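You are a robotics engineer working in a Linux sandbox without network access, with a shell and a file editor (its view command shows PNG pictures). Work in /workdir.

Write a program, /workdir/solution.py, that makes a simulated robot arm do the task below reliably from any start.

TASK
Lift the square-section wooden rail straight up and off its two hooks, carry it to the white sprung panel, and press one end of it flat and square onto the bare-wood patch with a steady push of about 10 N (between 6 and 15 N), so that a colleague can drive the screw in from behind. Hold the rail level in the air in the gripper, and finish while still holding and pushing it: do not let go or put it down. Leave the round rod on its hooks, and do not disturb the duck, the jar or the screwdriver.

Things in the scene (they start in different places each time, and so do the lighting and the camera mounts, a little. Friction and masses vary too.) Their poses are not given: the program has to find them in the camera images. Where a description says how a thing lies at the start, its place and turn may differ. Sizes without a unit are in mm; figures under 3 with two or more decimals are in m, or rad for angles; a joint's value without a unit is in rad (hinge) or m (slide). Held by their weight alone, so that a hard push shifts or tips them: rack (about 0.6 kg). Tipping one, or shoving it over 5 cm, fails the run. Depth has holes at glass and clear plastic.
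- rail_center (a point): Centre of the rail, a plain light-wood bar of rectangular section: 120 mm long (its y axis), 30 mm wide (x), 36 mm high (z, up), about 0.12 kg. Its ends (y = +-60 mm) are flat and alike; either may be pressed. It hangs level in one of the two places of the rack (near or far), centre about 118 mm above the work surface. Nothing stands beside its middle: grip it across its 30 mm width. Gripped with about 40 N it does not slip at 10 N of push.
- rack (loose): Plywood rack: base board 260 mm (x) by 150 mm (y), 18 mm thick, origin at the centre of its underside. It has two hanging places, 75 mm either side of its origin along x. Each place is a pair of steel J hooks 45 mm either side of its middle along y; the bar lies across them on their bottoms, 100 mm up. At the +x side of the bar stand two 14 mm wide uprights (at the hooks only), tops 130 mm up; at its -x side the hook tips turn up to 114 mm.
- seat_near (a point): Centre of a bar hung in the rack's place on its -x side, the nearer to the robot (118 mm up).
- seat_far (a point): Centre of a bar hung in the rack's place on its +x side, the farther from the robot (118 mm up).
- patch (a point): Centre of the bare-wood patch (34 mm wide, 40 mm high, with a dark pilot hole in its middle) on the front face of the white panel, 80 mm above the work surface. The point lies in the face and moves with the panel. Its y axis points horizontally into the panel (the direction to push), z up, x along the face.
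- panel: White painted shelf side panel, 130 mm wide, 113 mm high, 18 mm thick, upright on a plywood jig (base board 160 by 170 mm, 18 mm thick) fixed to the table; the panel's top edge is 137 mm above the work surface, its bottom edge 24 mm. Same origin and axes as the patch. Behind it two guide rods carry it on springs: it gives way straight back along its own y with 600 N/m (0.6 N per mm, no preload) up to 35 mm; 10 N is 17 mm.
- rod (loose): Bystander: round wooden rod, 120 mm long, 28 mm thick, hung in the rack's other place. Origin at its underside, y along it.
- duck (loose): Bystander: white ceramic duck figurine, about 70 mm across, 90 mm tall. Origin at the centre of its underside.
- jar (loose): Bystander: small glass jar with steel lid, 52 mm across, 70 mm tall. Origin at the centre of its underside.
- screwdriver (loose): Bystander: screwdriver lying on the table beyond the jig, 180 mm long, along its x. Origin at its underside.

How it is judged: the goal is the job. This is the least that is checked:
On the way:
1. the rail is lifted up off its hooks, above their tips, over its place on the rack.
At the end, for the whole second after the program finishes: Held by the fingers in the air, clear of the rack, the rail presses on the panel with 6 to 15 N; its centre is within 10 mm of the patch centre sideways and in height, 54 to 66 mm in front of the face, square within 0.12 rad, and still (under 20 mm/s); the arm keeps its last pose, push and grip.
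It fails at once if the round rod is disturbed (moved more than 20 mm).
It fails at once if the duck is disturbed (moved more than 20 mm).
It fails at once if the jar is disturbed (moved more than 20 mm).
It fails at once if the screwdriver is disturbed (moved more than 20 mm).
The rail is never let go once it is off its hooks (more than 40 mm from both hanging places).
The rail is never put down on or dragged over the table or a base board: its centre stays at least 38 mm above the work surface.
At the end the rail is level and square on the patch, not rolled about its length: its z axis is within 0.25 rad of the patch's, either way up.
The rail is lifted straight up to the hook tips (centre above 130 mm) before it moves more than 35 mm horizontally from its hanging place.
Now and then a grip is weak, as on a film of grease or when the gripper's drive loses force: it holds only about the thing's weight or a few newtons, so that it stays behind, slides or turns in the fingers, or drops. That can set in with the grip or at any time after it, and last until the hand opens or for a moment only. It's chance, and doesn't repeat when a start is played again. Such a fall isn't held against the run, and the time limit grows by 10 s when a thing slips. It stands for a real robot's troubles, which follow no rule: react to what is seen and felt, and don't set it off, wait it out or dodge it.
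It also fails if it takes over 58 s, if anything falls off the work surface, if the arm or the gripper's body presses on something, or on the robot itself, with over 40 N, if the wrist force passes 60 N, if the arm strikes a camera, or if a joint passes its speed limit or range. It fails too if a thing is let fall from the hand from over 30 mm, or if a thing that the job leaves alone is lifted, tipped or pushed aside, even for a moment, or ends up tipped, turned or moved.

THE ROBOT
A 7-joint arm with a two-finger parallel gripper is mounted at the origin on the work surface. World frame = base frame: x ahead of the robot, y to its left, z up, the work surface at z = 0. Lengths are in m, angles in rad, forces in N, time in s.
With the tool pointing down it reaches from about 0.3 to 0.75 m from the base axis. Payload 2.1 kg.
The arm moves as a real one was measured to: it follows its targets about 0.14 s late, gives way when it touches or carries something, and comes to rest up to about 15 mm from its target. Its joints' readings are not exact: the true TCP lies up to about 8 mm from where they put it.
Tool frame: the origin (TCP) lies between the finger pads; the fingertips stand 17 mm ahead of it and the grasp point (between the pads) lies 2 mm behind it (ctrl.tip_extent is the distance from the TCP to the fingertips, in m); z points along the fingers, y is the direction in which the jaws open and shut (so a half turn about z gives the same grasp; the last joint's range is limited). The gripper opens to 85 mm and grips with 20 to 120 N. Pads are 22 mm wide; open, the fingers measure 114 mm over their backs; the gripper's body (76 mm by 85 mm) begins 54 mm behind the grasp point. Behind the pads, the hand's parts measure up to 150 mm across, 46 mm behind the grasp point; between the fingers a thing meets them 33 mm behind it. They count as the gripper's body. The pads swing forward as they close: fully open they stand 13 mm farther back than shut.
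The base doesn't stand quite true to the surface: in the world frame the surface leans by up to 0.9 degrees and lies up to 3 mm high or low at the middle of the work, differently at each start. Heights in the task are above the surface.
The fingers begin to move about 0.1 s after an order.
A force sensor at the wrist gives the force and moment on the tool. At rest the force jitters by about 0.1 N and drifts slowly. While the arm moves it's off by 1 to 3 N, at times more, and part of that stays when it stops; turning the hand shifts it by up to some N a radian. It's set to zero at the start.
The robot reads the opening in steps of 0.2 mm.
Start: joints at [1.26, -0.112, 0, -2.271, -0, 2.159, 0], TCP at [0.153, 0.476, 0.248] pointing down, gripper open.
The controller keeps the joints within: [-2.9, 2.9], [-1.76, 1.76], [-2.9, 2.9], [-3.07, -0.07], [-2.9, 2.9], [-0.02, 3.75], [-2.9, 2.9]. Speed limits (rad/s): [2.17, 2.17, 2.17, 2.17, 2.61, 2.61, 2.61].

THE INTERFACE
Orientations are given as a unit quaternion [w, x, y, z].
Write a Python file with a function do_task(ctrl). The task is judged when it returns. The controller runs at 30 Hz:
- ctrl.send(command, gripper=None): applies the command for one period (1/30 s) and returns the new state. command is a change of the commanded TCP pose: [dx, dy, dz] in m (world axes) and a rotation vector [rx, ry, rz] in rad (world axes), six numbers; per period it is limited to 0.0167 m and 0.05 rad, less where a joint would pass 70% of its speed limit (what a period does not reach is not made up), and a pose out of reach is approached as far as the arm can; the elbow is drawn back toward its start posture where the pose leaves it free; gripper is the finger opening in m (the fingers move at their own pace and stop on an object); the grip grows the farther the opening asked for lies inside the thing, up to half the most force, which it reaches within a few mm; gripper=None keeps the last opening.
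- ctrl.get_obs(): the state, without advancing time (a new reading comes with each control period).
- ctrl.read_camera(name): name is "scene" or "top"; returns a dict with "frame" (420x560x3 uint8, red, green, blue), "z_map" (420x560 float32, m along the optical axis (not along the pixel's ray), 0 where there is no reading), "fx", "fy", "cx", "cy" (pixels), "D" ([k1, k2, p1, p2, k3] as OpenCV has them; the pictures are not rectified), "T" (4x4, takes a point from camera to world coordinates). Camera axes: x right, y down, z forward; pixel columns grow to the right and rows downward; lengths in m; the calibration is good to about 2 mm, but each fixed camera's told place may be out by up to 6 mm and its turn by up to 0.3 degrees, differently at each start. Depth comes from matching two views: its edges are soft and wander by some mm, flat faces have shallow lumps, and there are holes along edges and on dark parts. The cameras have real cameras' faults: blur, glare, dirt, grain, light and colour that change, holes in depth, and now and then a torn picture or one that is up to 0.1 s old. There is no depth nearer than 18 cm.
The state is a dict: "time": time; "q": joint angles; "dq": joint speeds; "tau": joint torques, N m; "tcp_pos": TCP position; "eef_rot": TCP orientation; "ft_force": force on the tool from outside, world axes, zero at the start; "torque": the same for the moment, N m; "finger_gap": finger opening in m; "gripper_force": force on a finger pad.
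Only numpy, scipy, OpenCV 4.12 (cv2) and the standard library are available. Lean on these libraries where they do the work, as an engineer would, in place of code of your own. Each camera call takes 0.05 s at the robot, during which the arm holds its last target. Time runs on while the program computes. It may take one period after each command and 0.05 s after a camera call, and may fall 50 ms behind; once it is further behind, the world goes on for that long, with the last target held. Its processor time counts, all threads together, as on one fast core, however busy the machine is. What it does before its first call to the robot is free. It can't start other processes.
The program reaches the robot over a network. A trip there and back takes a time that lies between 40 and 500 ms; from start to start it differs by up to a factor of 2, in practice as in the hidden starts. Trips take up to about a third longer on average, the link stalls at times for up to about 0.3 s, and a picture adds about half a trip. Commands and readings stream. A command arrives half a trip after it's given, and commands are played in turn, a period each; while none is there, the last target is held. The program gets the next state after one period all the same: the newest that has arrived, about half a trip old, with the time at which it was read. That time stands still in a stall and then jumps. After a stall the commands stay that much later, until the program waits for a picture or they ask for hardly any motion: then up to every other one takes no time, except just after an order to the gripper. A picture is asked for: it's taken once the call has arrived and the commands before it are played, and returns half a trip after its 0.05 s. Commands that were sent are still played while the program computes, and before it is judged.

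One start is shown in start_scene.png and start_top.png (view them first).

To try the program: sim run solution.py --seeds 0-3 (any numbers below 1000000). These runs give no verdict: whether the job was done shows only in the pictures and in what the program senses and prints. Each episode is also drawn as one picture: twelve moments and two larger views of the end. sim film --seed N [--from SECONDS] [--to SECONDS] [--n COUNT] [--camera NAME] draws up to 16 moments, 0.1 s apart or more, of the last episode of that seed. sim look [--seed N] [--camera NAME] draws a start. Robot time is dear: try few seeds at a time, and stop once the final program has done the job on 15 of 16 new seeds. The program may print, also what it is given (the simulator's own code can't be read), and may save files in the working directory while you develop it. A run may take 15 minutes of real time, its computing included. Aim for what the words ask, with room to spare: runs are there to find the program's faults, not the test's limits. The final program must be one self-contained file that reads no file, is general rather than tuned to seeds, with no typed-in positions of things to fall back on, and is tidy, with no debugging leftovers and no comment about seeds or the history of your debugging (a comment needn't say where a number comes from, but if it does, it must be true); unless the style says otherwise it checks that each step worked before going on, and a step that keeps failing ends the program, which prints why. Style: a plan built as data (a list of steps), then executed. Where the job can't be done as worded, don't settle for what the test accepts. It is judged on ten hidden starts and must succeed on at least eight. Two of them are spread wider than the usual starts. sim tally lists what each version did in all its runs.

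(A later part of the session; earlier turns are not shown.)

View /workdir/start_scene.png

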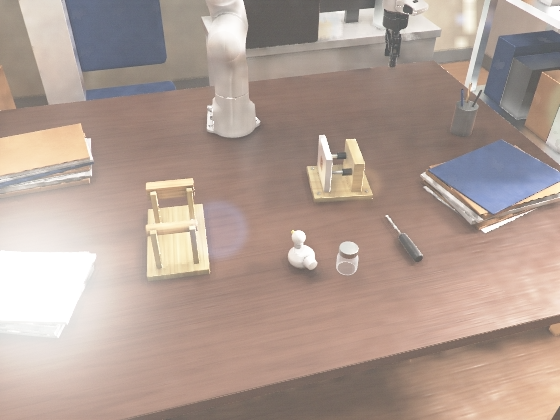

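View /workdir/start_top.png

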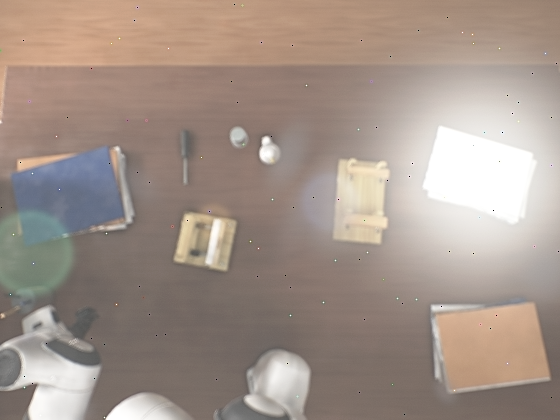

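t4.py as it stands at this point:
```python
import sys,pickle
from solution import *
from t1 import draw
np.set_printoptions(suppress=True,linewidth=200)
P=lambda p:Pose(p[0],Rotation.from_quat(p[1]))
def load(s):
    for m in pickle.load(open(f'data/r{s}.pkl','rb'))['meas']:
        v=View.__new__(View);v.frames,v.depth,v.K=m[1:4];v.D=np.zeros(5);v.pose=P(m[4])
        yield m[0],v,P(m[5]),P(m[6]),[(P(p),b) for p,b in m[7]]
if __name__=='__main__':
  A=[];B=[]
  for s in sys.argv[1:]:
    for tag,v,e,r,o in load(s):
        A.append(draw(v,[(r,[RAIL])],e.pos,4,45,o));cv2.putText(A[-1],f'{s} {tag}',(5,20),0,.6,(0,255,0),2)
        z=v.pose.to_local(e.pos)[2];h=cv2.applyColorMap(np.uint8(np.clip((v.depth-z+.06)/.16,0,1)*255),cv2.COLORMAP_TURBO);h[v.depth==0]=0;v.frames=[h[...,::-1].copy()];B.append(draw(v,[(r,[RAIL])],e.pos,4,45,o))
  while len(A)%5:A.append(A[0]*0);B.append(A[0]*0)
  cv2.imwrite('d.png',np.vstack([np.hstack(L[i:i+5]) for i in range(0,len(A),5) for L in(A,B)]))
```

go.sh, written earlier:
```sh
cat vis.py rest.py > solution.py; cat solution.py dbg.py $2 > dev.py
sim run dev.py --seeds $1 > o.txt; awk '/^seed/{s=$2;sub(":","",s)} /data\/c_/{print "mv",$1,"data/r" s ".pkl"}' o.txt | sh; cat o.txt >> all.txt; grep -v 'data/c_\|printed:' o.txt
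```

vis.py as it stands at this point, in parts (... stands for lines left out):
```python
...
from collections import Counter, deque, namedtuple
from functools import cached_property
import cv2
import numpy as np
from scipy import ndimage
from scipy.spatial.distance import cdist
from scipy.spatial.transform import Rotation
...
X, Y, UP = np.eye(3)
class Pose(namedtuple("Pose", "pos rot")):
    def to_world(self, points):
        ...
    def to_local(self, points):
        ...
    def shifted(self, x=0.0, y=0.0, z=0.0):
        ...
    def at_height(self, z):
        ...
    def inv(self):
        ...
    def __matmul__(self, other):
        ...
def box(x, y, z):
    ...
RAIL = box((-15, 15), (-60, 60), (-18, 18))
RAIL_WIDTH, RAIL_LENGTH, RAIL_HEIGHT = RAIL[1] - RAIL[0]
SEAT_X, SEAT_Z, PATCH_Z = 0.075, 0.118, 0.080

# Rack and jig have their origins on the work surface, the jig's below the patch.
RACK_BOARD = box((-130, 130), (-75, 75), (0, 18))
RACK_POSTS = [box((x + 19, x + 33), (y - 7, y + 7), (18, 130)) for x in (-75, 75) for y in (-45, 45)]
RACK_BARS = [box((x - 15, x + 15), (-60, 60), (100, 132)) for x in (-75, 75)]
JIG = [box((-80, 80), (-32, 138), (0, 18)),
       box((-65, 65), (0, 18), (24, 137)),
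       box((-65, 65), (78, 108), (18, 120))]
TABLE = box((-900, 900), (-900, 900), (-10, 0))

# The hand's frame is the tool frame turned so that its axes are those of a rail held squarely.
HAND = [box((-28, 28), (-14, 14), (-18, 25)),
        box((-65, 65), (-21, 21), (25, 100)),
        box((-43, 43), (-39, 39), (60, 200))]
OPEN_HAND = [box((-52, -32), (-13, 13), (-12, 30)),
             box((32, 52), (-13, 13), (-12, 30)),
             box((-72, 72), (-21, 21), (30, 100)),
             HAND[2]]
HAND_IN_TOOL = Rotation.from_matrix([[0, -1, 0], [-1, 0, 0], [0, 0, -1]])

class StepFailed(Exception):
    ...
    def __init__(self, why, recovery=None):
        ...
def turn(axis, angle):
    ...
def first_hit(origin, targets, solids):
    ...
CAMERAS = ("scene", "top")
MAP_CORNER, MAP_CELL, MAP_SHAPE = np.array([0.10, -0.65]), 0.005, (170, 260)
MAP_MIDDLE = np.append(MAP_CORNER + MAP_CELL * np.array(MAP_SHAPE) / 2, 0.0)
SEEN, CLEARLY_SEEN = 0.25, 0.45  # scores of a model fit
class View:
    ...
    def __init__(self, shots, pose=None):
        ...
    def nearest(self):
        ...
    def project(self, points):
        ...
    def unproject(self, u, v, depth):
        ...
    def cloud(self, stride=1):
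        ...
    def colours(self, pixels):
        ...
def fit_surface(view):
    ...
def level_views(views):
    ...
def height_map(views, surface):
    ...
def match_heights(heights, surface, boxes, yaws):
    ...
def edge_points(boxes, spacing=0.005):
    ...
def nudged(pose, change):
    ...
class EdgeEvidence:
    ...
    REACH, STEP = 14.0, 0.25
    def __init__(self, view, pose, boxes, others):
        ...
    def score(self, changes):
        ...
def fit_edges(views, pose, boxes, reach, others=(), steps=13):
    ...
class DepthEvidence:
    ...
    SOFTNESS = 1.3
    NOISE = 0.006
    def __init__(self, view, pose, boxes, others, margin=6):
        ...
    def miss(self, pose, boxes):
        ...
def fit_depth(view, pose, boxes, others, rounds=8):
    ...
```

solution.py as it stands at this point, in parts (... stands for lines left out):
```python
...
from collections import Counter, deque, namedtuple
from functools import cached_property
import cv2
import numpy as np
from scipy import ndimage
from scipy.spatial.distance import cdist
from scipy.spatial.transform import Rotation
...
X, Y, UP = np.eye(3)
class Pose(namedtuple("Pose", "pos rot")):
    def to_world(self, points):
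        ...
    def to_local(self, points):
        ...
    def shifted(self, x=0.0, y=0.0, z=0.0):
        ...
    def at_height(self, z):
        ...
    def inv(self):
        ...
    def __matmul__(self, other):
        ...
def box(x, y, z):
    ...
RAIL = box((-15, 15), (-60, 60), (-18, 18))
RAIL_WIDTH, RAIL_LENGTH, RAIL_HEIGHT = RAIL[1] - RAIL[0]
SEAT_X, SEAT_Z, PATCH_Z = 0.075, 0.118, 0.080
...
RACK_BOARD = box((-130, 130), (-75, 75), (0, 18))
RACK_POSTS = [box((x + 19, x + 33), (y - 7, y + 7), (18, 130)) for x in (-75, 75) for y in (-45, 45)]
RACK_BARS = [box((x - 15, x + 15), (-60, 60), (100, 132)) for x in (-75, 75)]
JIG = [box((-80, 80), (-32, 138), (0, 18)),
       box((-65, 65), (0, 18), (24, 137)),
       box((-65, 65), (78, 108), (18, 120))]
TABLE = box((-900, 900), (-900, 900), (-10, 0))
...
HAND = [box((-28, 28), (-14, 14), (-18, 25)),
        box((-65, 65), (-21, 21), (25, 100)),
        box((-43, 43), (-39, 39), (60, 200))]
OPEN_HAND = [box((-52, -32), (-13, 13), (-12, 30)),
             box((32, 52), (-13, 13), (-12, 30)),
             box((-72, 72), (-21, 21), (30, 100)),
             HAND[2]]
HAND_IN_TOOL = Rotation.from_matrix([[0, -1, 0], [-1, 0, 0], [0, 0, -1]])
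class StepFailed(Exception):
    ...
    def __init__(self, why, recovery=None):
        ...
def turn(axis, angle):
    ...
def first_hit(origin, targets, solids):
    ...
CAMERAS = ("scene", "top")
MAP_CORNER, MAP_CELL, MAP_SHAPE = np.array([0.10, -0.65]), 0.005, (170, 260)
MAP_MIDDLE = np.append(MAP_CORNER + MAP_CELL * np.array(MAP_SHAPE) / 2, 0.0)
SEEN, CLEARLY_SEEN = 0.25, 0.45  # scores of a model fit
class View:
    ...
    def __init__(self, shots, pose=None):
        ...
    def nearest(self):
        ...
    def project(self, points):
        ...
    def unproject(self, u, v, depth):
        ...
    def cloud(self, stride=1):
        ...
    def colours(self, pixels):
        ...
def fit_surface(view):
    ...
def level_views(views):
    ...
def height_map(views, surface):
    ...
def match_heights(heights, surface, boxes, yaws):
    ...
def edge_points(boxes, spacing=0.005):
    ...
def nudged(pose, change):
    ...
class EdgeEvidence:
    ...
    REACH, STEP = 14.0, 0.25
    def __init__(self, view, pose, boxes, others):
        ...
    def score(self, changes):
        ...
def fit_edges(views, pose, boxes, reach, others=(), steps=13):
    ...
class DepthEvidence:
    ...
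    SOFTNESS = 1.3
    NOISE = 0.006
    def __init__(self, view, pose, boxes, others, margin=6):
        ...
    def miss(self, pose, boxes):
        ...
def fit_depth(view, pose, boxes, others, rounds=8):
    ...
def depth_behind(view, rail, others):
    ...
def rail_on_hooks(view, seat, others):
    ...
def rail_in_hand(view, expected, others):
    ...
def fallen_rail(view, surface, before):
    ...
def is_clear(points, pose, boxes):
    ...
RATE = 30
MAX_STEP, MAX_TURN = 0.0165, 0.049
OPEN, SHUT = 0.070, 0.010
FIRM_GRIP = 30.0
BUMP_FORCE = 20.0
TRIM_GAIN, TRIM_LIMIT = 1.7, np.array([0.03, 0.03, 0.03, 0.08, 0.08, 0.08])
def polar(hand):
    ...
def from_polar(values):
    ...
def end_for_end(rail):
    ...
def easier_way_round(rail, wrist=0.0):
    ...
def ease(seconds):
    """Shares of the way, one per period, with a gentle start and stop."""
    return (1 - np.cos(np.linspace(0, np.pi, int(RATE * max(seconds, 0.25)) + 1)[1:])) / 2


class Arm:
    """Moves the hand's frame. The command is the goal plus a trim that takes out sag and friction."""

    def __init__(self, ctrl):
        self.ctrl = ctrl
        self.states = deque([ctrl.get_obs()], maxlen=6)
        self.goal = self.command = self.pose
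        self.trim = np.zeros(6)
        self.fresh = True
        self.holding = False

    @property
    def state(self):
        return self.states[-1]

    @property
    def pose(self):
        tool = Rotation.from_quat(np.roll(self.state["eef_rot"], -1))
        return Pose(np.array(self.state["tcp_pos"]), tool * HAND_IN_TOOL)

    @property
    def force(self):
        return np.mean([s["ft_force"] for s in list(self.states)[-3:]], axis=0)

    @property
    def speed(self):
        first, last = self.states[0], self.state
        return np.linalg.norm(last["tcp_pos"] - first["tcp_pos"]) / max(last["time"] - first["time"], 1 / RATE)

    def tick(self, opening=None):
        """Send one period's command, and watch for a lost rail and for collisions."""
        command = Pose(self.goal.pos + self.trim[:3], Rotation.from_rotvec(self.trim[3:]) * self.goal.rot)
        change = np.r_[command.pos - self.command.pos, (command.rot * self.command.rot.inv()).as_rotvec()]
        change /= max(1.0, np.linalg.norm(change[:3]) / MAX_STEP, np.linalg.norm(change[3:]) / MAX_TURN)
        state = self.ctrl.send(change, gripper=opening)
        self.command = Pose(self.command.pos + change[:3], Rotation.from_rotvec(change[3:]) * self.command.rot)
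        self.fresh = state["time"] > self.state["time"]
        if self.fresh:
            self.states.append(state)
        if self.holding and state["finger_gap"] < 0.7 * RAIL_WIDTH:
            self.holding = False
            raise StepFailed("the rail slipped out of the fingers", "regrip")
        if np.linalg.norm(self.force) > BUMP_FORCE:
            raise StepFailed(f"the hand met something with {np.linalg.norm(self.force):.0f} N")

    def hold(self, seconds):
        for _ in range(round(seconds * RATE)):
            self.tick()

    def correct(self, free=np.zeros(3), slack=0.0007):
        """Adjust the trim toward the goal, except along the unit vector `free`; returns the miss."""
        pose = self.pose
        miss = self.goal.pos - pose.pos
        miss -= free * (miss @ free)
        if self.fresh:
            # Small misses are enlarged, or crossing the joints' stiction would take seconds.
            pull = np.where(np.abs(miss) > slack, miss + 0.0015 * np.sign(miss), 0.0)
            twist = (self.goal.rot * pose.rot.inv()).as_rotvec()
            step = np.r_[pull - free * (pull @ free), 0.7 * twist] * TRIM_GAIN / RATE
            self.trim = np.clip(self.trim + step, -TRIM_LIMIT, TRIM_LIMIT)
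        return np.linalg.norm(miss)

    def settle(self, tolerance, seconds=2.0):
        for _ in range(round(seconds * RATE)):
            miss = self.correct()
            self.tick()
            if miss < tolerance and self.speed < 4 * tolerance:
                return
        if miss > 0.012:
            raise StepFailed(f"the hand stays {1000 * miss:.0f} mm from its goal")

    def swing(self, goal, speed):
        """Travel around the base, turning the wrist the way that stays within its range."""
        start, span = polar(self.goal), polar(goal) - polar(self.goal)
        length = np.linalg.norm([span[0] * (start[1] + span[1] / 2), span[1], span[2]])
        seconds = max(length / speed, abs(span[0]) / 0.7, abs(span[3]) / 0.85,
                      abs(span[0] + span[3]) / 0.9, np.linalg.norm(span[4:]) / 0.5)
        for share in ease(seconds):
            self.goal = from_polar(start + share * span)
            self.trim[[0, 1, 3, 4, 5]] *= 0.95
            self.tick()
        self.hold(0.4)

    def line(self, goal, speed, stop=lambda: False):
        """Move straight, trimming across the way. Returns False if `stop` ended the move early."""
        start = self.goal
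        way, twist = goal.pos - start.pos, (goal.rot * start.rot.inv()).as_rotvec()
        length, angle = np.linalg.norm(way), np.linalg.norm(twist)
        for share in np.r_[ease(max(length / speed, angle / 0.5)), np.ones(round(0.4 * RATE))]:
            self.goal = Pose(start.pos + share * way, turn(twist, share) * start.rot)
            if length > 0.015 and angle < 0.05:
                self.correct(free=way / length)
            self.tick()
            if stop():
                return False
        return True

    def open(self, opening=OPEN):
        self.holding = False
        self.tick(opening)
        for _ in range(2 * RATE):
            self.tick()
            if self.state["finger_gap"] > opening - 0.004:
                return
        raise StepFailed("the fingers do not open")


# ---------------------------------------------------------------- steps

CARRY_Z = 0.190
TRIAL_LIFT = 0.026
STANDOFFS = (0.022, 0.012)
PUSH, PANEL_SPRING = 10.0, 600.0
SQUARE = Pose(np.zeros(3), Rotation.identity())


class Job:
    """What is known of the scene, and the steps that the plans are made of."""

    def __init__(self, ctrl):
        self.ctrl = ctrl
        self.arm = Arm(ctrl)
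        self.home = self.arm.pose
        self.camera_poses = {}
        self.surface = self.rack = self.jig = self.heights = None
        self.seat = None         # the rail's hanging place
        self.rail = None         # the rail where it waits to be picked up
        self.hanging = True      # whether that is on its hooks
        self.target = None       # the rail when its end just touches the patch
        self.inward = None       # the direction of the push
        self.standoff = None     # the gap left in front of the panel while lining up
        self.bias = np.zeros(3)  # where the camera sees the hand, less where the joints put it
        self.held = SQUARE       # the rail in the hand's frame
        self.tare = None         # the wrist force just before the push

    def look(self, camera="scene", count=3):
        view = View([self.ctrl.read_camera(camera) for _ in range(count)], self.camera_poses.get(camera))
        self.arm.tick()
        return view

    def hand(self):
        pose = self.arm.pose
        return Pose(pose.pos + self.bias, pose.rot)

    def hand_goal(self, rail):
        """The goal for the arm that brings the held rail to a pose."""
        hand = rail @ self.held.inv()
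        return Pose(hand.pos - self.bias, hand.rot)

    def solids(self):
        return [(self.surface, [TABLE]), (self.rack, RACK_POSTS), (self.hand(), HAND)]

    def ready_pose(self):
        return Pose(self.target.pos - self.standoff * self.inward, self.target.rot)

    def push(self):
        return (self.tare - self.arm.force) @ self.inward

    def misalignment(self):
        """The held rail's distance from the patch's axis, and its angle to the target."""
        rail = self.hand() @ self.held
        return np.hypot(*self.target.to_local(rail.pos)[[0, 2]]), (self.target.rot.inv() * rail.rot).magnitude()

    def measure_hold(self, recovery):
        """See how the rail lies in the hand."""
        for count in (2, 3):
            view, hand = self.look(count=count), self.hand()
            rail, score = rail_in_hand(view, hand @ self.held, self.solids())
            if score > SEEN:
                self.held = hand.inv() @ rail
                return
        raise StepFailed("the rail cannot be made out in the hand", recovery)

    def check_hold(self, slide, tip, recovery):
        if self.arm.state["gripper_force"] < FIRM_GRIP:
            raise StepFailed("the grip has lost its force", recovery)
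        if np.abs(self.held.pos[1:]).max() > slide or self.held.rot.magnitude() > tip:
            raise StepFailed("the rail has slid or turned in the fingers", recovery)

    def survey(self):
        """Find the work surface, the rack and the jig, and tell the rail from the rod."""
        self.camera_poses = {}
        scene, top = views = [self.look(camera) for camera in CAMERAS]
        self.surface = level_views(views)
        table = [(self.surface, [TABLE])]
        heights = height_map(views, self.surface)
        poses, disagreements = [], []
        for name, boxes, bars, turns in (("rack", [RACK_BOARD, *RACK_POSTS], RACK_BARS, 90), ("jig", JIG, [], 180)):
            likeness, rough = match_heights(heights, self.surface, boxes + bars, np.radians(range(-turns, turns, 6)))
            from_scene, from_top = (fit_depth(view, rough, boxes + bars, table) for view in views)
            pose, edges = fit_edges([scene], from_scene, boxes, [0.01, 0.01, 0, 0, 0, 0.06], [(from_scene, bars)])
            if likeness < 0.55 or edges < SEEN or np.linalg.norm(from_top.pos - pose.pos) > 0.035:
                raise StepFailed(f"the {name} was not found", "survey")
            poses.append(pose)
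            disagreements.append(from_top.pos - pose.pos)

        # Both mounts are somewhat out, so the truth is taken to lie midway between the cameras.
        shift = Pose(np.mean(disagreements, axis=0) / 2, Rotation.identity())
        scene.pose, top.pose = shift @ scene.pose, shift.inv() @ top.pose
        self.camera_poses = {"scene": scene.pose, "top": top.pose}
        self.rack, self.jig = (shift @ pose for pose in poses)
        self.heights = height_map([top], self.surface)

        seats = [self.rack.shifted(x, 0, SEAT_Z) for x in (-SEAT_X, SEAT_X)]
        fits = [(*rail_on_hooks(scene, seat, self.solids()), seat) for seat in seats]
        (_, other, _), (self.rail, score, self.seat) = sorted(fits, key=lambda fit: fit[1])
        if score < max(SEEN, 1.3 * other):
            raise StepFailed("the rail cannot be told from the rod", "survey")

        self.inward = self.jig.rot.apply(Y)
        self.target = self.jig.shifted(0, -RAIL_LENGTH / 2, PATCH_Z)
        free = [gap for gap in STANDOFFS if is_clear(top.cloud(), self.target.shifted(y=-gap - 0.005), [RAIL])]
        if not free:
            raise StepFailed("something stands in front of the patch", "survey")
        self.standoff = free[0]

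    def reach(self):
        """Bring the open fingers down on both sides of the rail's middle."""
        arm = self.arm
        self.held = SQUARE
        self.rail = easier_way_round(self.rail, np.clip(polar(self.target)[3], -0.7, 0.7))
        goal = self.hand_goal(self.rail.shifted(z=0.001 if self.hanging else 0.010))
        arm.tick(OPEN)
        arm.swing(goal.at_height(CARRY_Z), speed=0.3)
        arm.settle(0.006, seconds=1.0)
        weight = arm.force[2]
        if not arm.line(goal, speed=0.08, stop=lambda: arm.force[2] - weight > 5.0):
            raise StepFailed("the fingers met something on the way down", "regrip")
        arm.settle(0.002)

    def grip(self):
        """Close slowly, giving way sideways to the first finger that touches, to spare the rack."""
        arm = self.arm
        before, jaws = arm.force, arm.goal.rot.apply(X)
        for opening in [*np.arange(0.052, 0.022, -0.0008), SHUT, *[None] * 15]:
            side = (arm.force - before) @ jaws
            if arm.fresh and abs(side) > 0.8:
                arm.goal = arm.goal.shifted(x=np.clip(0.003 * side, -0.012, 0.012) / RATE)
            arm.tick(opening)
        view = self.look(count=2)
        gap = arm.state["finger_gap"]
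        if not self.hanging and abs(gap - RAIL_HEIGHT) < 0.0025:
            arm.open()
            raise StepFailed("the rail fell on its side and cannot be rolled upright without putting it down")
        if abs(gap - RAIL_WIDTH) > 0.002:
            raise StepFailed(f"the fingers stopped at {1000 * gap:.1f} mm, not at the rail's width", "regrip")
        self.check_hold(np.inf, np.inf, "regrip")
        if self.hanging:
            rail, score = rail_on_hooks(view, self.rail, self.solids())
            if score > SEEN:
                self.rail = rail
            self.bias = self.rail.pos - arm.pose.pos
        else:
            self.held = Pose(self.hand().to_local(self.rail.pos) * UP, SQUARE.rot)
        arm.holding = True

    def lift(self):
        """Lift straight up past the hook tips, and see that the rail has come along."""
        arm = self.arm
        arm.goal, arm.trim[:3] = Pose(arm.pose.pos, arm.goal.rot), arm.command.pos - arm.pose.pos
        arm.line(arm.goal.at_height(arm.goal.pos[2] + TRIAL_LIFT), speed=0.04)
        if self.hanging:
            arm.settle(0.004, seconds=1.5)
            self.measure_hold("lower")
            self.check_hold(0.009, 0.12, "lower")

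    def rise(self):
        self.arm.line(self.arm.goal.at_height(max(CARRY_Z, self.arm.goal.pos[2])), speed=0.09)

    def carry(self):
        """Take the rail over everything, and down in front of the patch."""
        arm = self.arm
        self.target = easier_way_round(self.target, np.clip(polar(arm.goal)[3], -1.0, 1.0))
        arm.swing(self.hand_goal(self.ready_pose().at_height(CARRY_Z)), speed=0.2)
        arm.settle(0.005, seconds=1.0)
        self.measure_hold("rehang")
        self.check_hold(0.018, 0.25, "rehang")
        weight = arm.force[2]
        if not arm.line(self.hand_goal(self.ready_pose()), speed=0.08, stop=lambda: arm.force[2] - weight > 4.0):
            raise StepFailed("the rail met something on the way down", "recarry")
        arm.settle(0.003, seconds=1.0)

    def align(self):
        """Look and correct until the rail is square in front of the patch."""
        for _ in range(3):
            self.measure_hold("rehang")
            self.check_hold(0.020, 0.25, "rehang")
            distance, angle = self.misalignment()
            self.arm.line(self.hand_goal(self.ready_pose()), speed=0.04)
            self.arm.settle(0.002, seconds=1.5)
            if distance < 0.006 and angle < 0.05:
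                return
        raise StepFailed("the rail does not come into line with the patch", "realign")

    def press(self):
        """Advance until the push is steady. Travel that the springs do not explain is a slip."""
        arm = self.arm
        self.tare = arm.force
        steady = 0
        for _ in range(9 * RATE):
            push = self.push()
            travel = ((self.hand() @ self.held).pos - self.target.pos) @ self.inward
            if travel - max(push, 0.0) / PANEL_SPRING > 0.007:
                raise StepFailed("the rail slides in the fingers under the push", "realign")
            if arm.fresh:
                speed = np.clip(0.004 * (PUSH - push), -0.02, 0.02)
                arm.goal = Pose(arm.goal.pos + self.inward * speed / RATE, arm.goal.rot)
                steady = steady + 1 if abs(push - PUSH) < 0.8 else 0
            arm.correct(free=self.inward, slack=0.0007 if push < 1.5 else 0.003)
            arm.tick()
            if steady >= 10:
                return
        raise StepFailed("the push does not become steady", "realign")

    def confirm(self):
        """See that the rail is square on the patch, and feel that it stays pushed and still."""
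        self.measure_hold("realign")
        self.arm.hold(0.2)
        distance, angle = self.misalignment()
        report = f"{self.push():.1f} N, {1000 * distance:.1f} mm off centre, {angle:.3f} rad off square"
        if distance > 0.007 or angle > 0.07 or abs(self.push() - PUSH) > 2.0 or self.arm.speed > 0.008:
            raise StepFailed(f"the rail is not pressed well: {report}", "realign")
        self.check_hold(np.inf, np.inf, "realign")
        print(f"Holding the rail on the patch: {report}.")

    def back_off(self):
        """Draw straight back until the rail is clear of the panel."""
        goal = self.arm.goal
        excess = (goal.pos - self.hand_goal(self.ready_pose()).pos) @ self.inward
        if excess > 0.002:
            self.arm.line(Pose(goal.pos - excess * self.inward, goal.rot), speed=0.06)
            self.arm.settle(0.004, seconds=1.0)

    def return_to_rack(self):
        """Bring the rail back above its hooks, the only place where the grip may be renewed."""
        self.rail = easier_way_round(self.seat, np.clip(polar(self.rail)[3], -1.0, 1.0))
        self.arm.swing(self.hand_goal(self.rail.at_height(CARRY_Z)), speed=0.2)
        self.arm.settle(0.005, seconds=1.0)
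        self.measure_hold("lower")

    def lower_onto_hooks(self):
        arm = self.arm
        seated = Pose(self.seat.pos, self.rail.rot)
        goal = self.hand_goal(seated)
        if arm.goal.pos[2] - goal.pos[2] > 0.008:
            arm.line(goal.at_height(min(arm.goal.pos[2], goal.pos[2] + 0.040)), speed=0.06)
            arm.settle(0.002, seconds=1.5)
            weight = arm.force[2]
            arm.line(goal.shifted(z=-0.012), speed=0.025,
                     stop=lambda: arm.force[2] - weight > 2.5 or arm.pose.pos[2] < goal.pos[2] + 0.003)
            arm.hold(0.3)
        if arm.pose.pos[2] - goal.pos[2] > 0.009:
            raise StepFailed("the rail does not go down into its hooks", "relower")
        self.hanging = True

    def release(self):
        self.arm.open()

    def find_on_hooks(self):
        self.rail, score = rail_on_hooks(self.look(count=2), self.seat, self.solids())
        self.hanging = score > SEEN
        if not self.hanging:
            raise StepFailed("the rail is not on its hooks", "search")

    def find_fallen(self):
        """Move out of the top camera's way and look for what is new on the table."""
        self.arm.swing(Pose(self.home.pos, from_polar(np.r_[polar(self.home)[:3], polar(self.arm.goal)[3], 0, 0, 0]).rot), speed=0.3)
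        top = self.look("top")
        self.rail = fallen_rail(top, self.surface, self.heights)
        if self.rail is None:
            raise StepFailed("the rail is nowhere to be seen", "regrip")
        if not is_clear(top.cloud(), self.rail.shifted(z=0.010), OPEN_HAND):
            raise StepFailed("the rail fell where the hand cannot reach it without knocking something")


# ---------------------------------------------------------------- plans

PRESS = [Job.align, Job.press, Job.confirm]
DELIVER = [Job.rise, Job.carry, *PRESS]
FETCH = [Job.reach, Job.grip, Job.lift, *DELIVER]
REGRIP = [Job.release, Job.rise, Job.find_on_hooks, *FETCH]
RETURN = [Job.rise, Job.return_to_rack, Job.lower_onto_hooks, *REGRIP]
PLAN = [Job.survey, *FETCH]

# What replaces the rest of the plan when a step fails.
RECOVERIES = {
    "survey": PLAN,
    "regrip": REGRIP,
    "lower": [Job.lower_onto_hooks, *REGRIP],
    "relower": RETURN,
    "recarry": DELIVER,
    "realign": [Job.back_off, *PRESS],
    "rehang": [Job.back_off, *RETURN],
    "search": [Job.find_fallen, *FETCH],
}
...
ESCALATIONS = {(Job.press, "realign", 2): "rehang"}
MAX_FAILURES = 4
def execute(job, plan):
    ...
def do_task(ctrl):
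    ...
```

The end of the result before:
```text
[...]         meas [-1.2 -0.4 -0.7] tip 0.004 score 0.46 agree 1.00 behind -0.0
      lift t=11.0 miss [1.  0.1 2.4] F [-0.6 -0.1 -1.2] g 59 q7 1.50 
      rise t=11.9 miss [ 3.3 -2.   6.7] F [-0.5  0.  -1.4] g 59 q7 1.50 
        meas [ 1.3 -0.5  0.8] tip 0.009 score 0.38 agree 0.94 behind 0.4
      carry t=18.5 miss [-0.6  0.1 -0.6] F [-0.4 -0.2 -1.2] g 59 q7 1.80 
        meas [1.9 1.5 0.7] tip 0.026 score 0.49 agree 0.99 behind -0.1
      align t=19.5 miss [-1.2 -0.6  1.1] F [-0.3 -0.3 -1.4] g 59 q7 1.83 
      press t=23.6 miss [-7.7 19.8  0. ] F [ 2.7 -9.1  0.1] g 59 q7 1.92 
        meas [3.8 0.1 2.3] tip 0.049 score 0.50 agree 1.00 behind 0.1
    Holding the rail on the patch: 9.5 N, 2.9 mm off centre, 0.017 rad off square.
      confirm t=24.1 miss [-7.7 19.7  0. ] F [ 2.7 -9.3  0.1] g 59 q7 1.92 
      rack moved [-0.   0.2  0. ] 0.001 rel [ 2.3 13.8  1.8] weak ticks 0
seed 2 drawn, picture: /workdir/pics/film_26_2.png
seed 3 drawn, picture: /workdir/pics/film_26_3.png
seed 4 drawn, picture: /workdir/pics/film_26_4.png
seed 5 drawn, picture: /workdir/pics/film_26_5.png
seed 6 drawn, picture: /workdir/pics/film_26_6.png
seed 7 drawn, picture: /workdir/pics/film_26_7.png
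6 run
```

```bash
cd /workdir; cat > t6.py <<'E'
from t4 import *
A=[]
for s in sys.argv[2:]:
    for tag,v,e,r,o in list(load(s))[-int(sys.argv[1]):]:
        A.append(draw(v,[(r,[RAIL])],r.to_world(np.array([0,.03,0])),5,44,o));cv2.putText(A[-1],f'{s} {tag}',(5,20),0,.6,(0,255,0),2)
while len(A)%4:A.append(A[0]*0)
cv2.imwrite('d.png',np.vstack([np.hstack(A[i:i+4]) for i in range(0,len(A),4)]))
E
python3 t6.py 2 2 3 4 5 6 7
```

View /workdir/d.png

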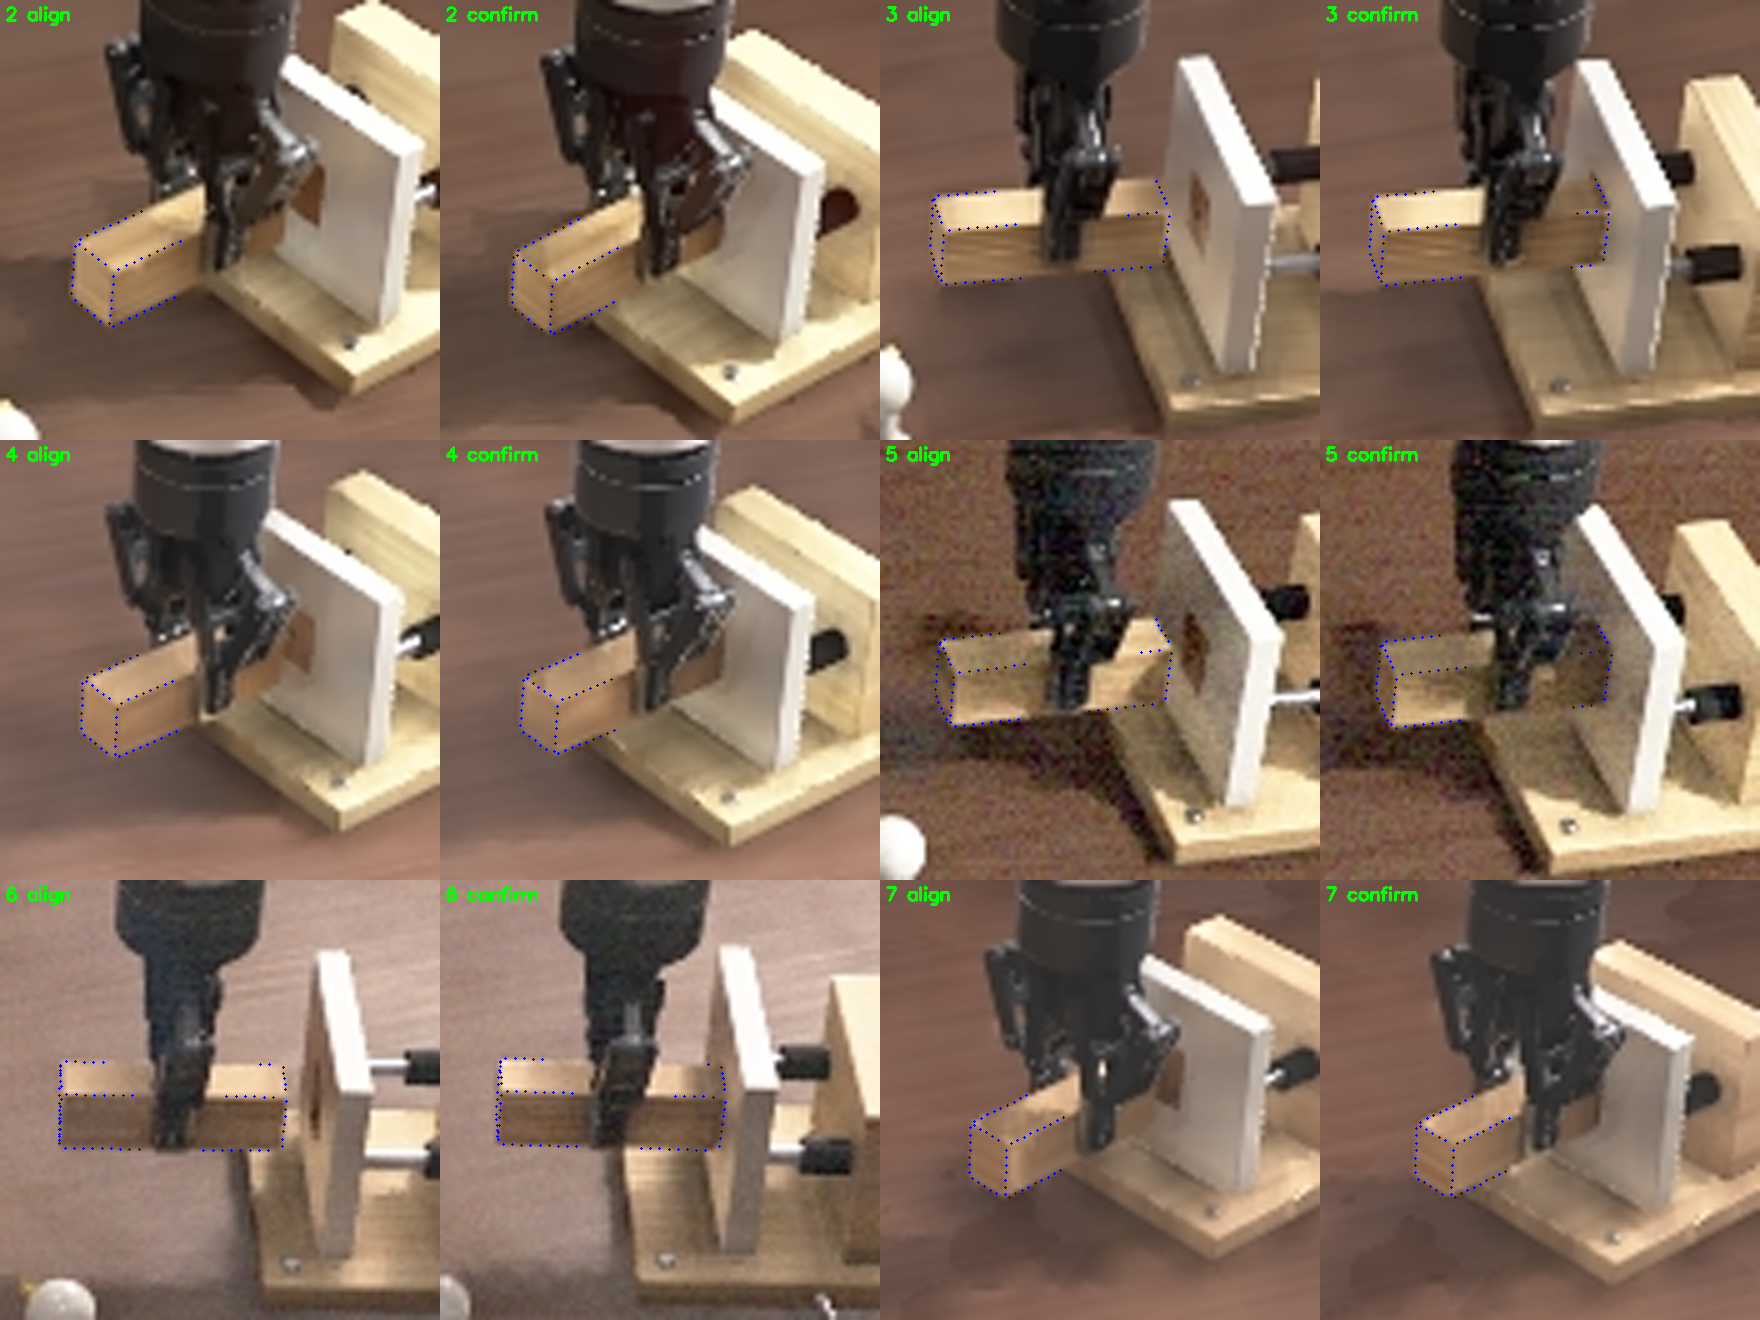

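```bash
cd /workdir; python3 - <<'E'
def rep(a,b):
    global s
    assert s.count(a)==1,(a,s.count(a));s=s.replace(a,b)
s=open('vis.py').read()
rep('''[box((-28, 28), (-14, 14), (-18, 25)),
        box((-65, 65), (-21, 21), (25, 100)),
        box((-43, 43), (-39, 39), (60, 200))]''','''[box((-27, 27), (-13, 13), (-17, 30)),
        box((-45, 45), (-18, 18), (25, 100)),
        box((-62, 62), (-15, 15), (40, 100)),
        box((-43, 43), (-38, 38), (56, 200))]''')
rep("HAND[2]]","HAND[-1]]")
rep('''JIG = [box((-80, 80), (-32, 138), (0, 18)),
       box((-65, 65), (0, 18), (24, 137)),
       box((-65, 65), (78, 108), (18, 120))]''','''PANEL = box((-65, 65), (0, 18), (24, 137))
JIG = [box((-80, 80), (-32, 138), (0, 18)), PANEL, box((-65, 65), (78, 108), (18, 120))]''')
open('vis.py','w').write(s)
s=open('rest.py').read()
rep("SQUARE = Pose(np.zeros(3), Rotation.identity())",'''# The rail in the hand's frame: low enough for the gripper's body to pass over the panel's top,
# and for the fingertips to stay off the table.
HOOK_HOLD = Pose(-0.005 * UP, Rotation.identity())
TABLE_HOLD = Pose(-0.009 * UP, Rotation.identity())''')
rep("self.held = SQUARE       #","self.held = HOOK_HOLD    #")
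rep("# the wrist force just before the push","# the wrist force just before the push; None while not pushing")
rep("(self.rack, RACK_POSTS), (self.hand(), HAND)]","(self.rack, RACK_POSTS), (self.jig, [PANEL]), (self.hand(), HAND)]")
a=s.index("    def check_hold");b=s.index("    def survey")
s=s[:a]+'''    def check_firm(self, recovery):
        if self.arm.state["gripper_force"] < FIRM_GRIP:
            raise StepFailed("the grip has lost its force", recovery)

    def check_fit_to_press(self):
        """The rail, as it now lies in the hand, must reach the patch without the hand touching the panel."""
        panel = self.jig.to_world(edge_points([PANEL], 0.002)[0])
        if (self.held.pos[2] < -0.024 or self.held.rot.magnitude() > 0.45
                or not is_clear(panel, self.target @ self.held.inv(), HAND)):
            raise StepFailed("the rail has slid or turned too far in the fingers", "rehang")

'''+s[b:]
rep('''        self.held = SQUARE
''','''        self.held = HOOK_HOLD if self.hanging else TABLE_HOLD
''')
rep('''        goal = self.hand_goal(self.rail.shifted(z=0.001 if self.hanging else 0.010))
        arm.tick(OPEN)
        arm.swing(goal.at_height(CARRY_Z), speed=0.3)
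        arm.settle(0.006, seconds=1.0)
''','''        goal = self.hand_goal(self.rail)
        arm.tick(OPEN)
        if np.linalg.norm((goal.pos - arm.goal.pos)[:2]) > 0.04:
            self.rise()
            arm.swing(goal.at_height(CARRY_Z), speed=0.3)
            arm.settle(0.006, seconds=1.0)
''')
rep('''fingers met something on the way down", "regrip")''','''fingers met something on the way down", "refetch")''')
rep('''out of the fingers", "regrip")''','''out of the fingers", "refetch")''')
rep('self.check_hold(np.inf, np.inf, "regrip")','self.check_firm("regrip")')
rep('self.check_hold(np.inf, np.inf, "realign")','self.check_firm("realign")')
rep('''            self.bias = self.rail.pos - arm.pose.pos
        else:
            self.held = Pose(self.hand().to_local(self.rail.pos) * UP, SQUARE.rot)
''','''            self.bias = (self.rail @ self.held.inv()).pos - arm.pose.pos
''')
rep('''            self.check_hold(0.009, 0.12, "lower")
''','''            self.check_firm("lower")
            if np.linalg.norm((self.held.pos - HOOK_HOLD.pos)[1:]) > 0.007 or self.held.rot.magnitude() > 0.12:
                raise StepFailed("the rail has slid or turned in the fingers", "lower")
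''')
rep('''        self.arm.line(self.arm.goal.at_height(max(CARRY_Z, self.arm.goal.pos[2])), speed=0.09)
''','''        if self.arm.goal.pos[2] < CARRY_Z:
            self.arm.line(self.arm.goal.at_height(CARRY_Z), speed=0.09)
''')
rep('self.check_hold(0.018, 0.25, "rehang")','self.check_fit_to_press()')
rep('self.check_hold(0.020, 0.25, "rehang")','self.check_fit_to_press()')
rep('''        self.tare = arm.force
''','''        self.check_firm("rehang")
        self.tare = arm.force
''')
rep('''            if travel - max(push, 0.0) / PANEL_SPRING > 0.007:
                raise StepFailed("the rail slides in the fingers under the push", "realign")
''','''            unexplained = travel - max(push, 0.0) / PANEL_SPRING
            if unexplained > 0.007:
                raise StepFailed("the rail slides in the fingers under the push", "realign")
            if unexplained < -0.010 and push > 5.0:
                raise StepFailed("something touches before the rail's end does", "realign")
''')
rep("np.clip(0.004 * (PUSH - push), -0.02, 0.02)","np.clip(0.005 * (PUSH - push), -0.022, 0.022)")
rep("else 0.003)","else 0.0018)")
rep('''        """Draw straight back until the rail is clear of the panel."""
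        goal = self.arm.goal
        excess = (goal.pos - self.hand_goal(self.ready_pose()).pos) @ self.inward
        if excess > 0.002:
            self.arm.line(Pose(goal.pos - excess * self.inward, goal.rot), speed=0.06)
            self.arm.settle(0.004, seconds=1.0)
''','''        """After a push, draw straight back until the rail is clear of the panel."""
        if self.tare is not None:
            goal = self.arm.goal
            excess = (goal.pos - self.hand_goal(self.ready_pose()).pos) @ self.inward
            self.arm.line(Pose(goal.pos - excess * self.inward, goal.rot), speed=0.09)
            self.arm.settle(0.004, seconds=1.0)
            self.tare = None
''')
rep('''        seated = Pose(self.seat.pos, self.rail.rot)
''','''        # A rail held far from its middle is hung off centre, to keep the fingers between the hooks.
        aside = np.clip(self.held.pos[1] - np.clip(self.held.pos[1], -0.020, 0.020), -0.008, 0.008)
        seated = Pose(self.seat.pos, self.rail.rot).shifted(y=aside)
''')
rep('''        self.arm.swing(Pose(self.home.pos, from_polar(np.r_[polar(self.home)[:3], polar(self.arm.goal)[3], 0, 0, 0]).rot), speed=0.3)''','''        self.arm.swing(from_polar(np.r_[polar(self.home)[:3], polar(self.arm.goal)[3], 0, 0, 0]), speed=0.3)''')
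rep('''"the rail is nowhere to be seen", "regrip"''','''"the rail is not seen lying anywhere", "refetch"''')
rep("REGRIP = [Job.release, Job.rise, Job.find","REGRIP = [Job.release, Job.find")
rep('''    "lower": [''','''    "refetch": [Job.back_off, Job.release, Job.rise, Job.find_on_hooks, *FETCH],
    "lower": [''')
rep("[Job.find_fallen,","[Job.rise, Job.find_fallen,")
open('rest.py','w').write(s)
E
cat > inj_press.py <<'E'

# weak grip from before the push until the hand opens; the pad force is masked, as with grease
_weak=[0]
def _inj(job):
    if _weak[0]==0:
        _weak[0]=1;job.arm.tick(.0298);job.arm.hold(.5);print('   INJECT',job.arm.state['gripper_force'])
HOOK['press']=_inj
FIRM_GRIP=-1
E
cat > inj_mid.py <<'E'

_st=[0];_t2=Arm.tick
def _tk(self,opening=None):
    if _st[0]==0 and _tag[0]=='press' and np.linalg.norm(self.force)>7.5:_st[0]=1;opening=.0298;print('   INJECT')
    elif 0<_st[0]<30:
        _st[0]+=1
        if _st[0]==30:opening=SHUT
    _t2(self,opening)
Arm.tick=_tk
E
sh go.sh 8 inj_press.py; sh go.sh 9 inj_mid.py
```

```text
seed 8: ran (26.53 s, 0.47 s of it while the program computed)
  peaks (forces smoothed over 0.04 s; joint_speed as a share of its limit): {'wrist_N': 9.33, 'joint_speed': 0.29}
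        hooks [-2.2 -0.   0. ] score 0.54 agree 0.97 behind -2.2
        hooks [-10.   -2.3   0. ] score 0.08 agree 0.42 behind -0.9
      survey t=0.7 miss [0. 0. 0.] F [-0.   0.1  0. ] g 0 q7 -0.00 
      reach t=8.7 miss [-3.2  1.5  3.4] F [0.5 0.8 0.2] g 0 q7 1.14 
        hooks [4.3 0.  0. ] score 0.56 agree 1.00 behind -3.2
      grip t=11.0 miss [-3.5  1.7  3.3] F [-0.4  1.3  1. ] g 59 q7 1.14 [2.2 1.  3.3]
        meas [ 4.3 -0.4 -2.9] tip -0.009 score 0.56 agree 0.96 behind 0.1
      lift t=12.6 miss [ 2.  -1.5  1.3] F [ 0.6  0.9 -1.3] g 59 q7 1.14 
      rise t=13.4 miss [-2.5  0.8 -1. ] F [ 0.5  0.9 -1.2] g 59 q7 1.14 
        meas [ 1.5  0.7 -2.7] tip -0.006 score 0.51 agree 0.90 behind 0.0
      carry t=18.9 miss [ 0.  -0.1 -2.5] F [ 0.5  1.  -1.1] g 59 q7 2.26 
        meas [-1.5  1.9 -5.7] tip 0.008 score 0.54 agree 0.96 behind -0.0
      align t=19.9 miss [1.  0.3 0.7] F [ 0.3  1.1 -1. ] g 59 q7 2.27 
       INJECT 14.544477760791779
      press t=24.7 miss [ 4.6 28.3  1.6] F [-1.2 -8.3 -1.4] g 12 q7 2.33 
        meas [-0.7  2.8 -5.1] tip 0.017 score 0.55 agree 0.94 behind 0.1
    Holding the rail on the patch: 9.4 N, 1.7 mm off centre, 0.005 rad off square.
      confirm t=25.2 miss [ 4.6 28.2  1.6] F [-1.2 -8.3 -1.4] g 12 q7 2.33 
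      rack moved [-0.2 -0.2  0. ] 0.005 rel [ 1.3 14.4 -1.2] weak ticks 147
seed 8 drawn, picture: /workdir/pics/film_27_8.png
1 run
seed 9: ran (31.07 s, 0.48 s of it while the program computed)
  peaks (forces smoothed over 0.04 s; joint_speed as a share of its limit): {'wrist_N': 10.0, 'joint_speed': 0.35}
        hooks [ 0.5  4.7 -0. ] score 0.53 agree 1.00 behind 1.0
        hooks [-10.  -0.  -0.] score 0.10 agree 0.41 behind 2.6
      survey t=0.7 miss [-0.  0.  0.] F [-0. -0. -0.] g 0 q7 -0.00 
      reach t=7.8 miss [-2.   0.5 -0.6] F [-0.5 -0.1 -0.3] g 0 q7 0.84 
        hooks [4.4 0.6 0. ] score 0.45 agree 0.98 behind 3.4
      grip t=9.9 miss [-0.1 -0.1  0.2] F [-1.2 -0.3  0.2] g 60 q7 0.84 [5.  1.4 0.2]
        meas [-0.5 -0.6 -4.4] tip 0.004 score 0.55 agree 0.99 behind 0.0
      lift t=11.2 miss [ 0.8 -1.9  1.7] F [-0.5 -0.2 -1.1] g 60 q7 0.84 
      rise t=12.1 miss [-2.2 -0.  -0.4] F [-0.6 -0.4 -1.1] g 60 q7 0.84 
        meas [-3.3 -0.9 -4. ] tip -0.004 score 0.55 agree 0.97 behind -0.0
      carry t=17.3 miss [-0.4 -0.1 -0.3] F [-0.7 -0.1 -1.1] g 60 q7 1.87 
        meas [-5.4  1.7 -6.8] tip 0.008 score 0.46 agree 0.93 behind 0.4
      align t=19.8 miss [-0.2 -0.4  1.8] F [-0.5 -0.1 -1. ] g 60 q7 1.89 
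       INJECT
      press t=23.1 miss [ 4.2 21.2  1.2] F [-1.7 -9.8  0.5] g 11 q7 1.99 
        meas [-0.5  2.2 -2. ] tip 0.024 score 0.57 agree 0.97 behind 0.2
      confirm t=23.7 miss [ 4.2 21.1  1.2] F [-1.6 -9.8  0.3] g 11 q7 1.99 
    'confirm' failed: the grip has lost its force; going on with 'realign'.
      back_off t=24.9 miss [-2.1 -1.6  1.3] F [-0.6  0.2 -1.3] g 60 q7 1.91 
        meas [-2.2  3.  -7. ] tip 0.012 score 0.50 agree 1.00 behind -0.0
      align t=25.8 miss [ 0.1 -1.  -0.6] F [-0.7 -0.2 -1. ] g 60 q7 1.90 
      press t=29.2 miss [ 2.4 24.2  1.2] F [-2.3 -9.7  0.6] g 60 q7 1.99 
        meas [-3.6  2.5 -4.8] tip 0.024 score 0.55 agree 1.00 behind -0.1
    Holding the rail on the patch: 9.9 N, 1.0 mm off centre, 0.012 rad off square.
      confirm t=29.7 miss [ 2.3 23.8  1.2] F [ -2.2 -10.    0.7] g 60 q7 1.99 
      rack moved [0. 0. 0.] 0.006 rel [-0.5 14.9  0.9] weak ticks 25
seed 9 drawn, picture: /workdir/pics/film_28_9.png
1 run
```

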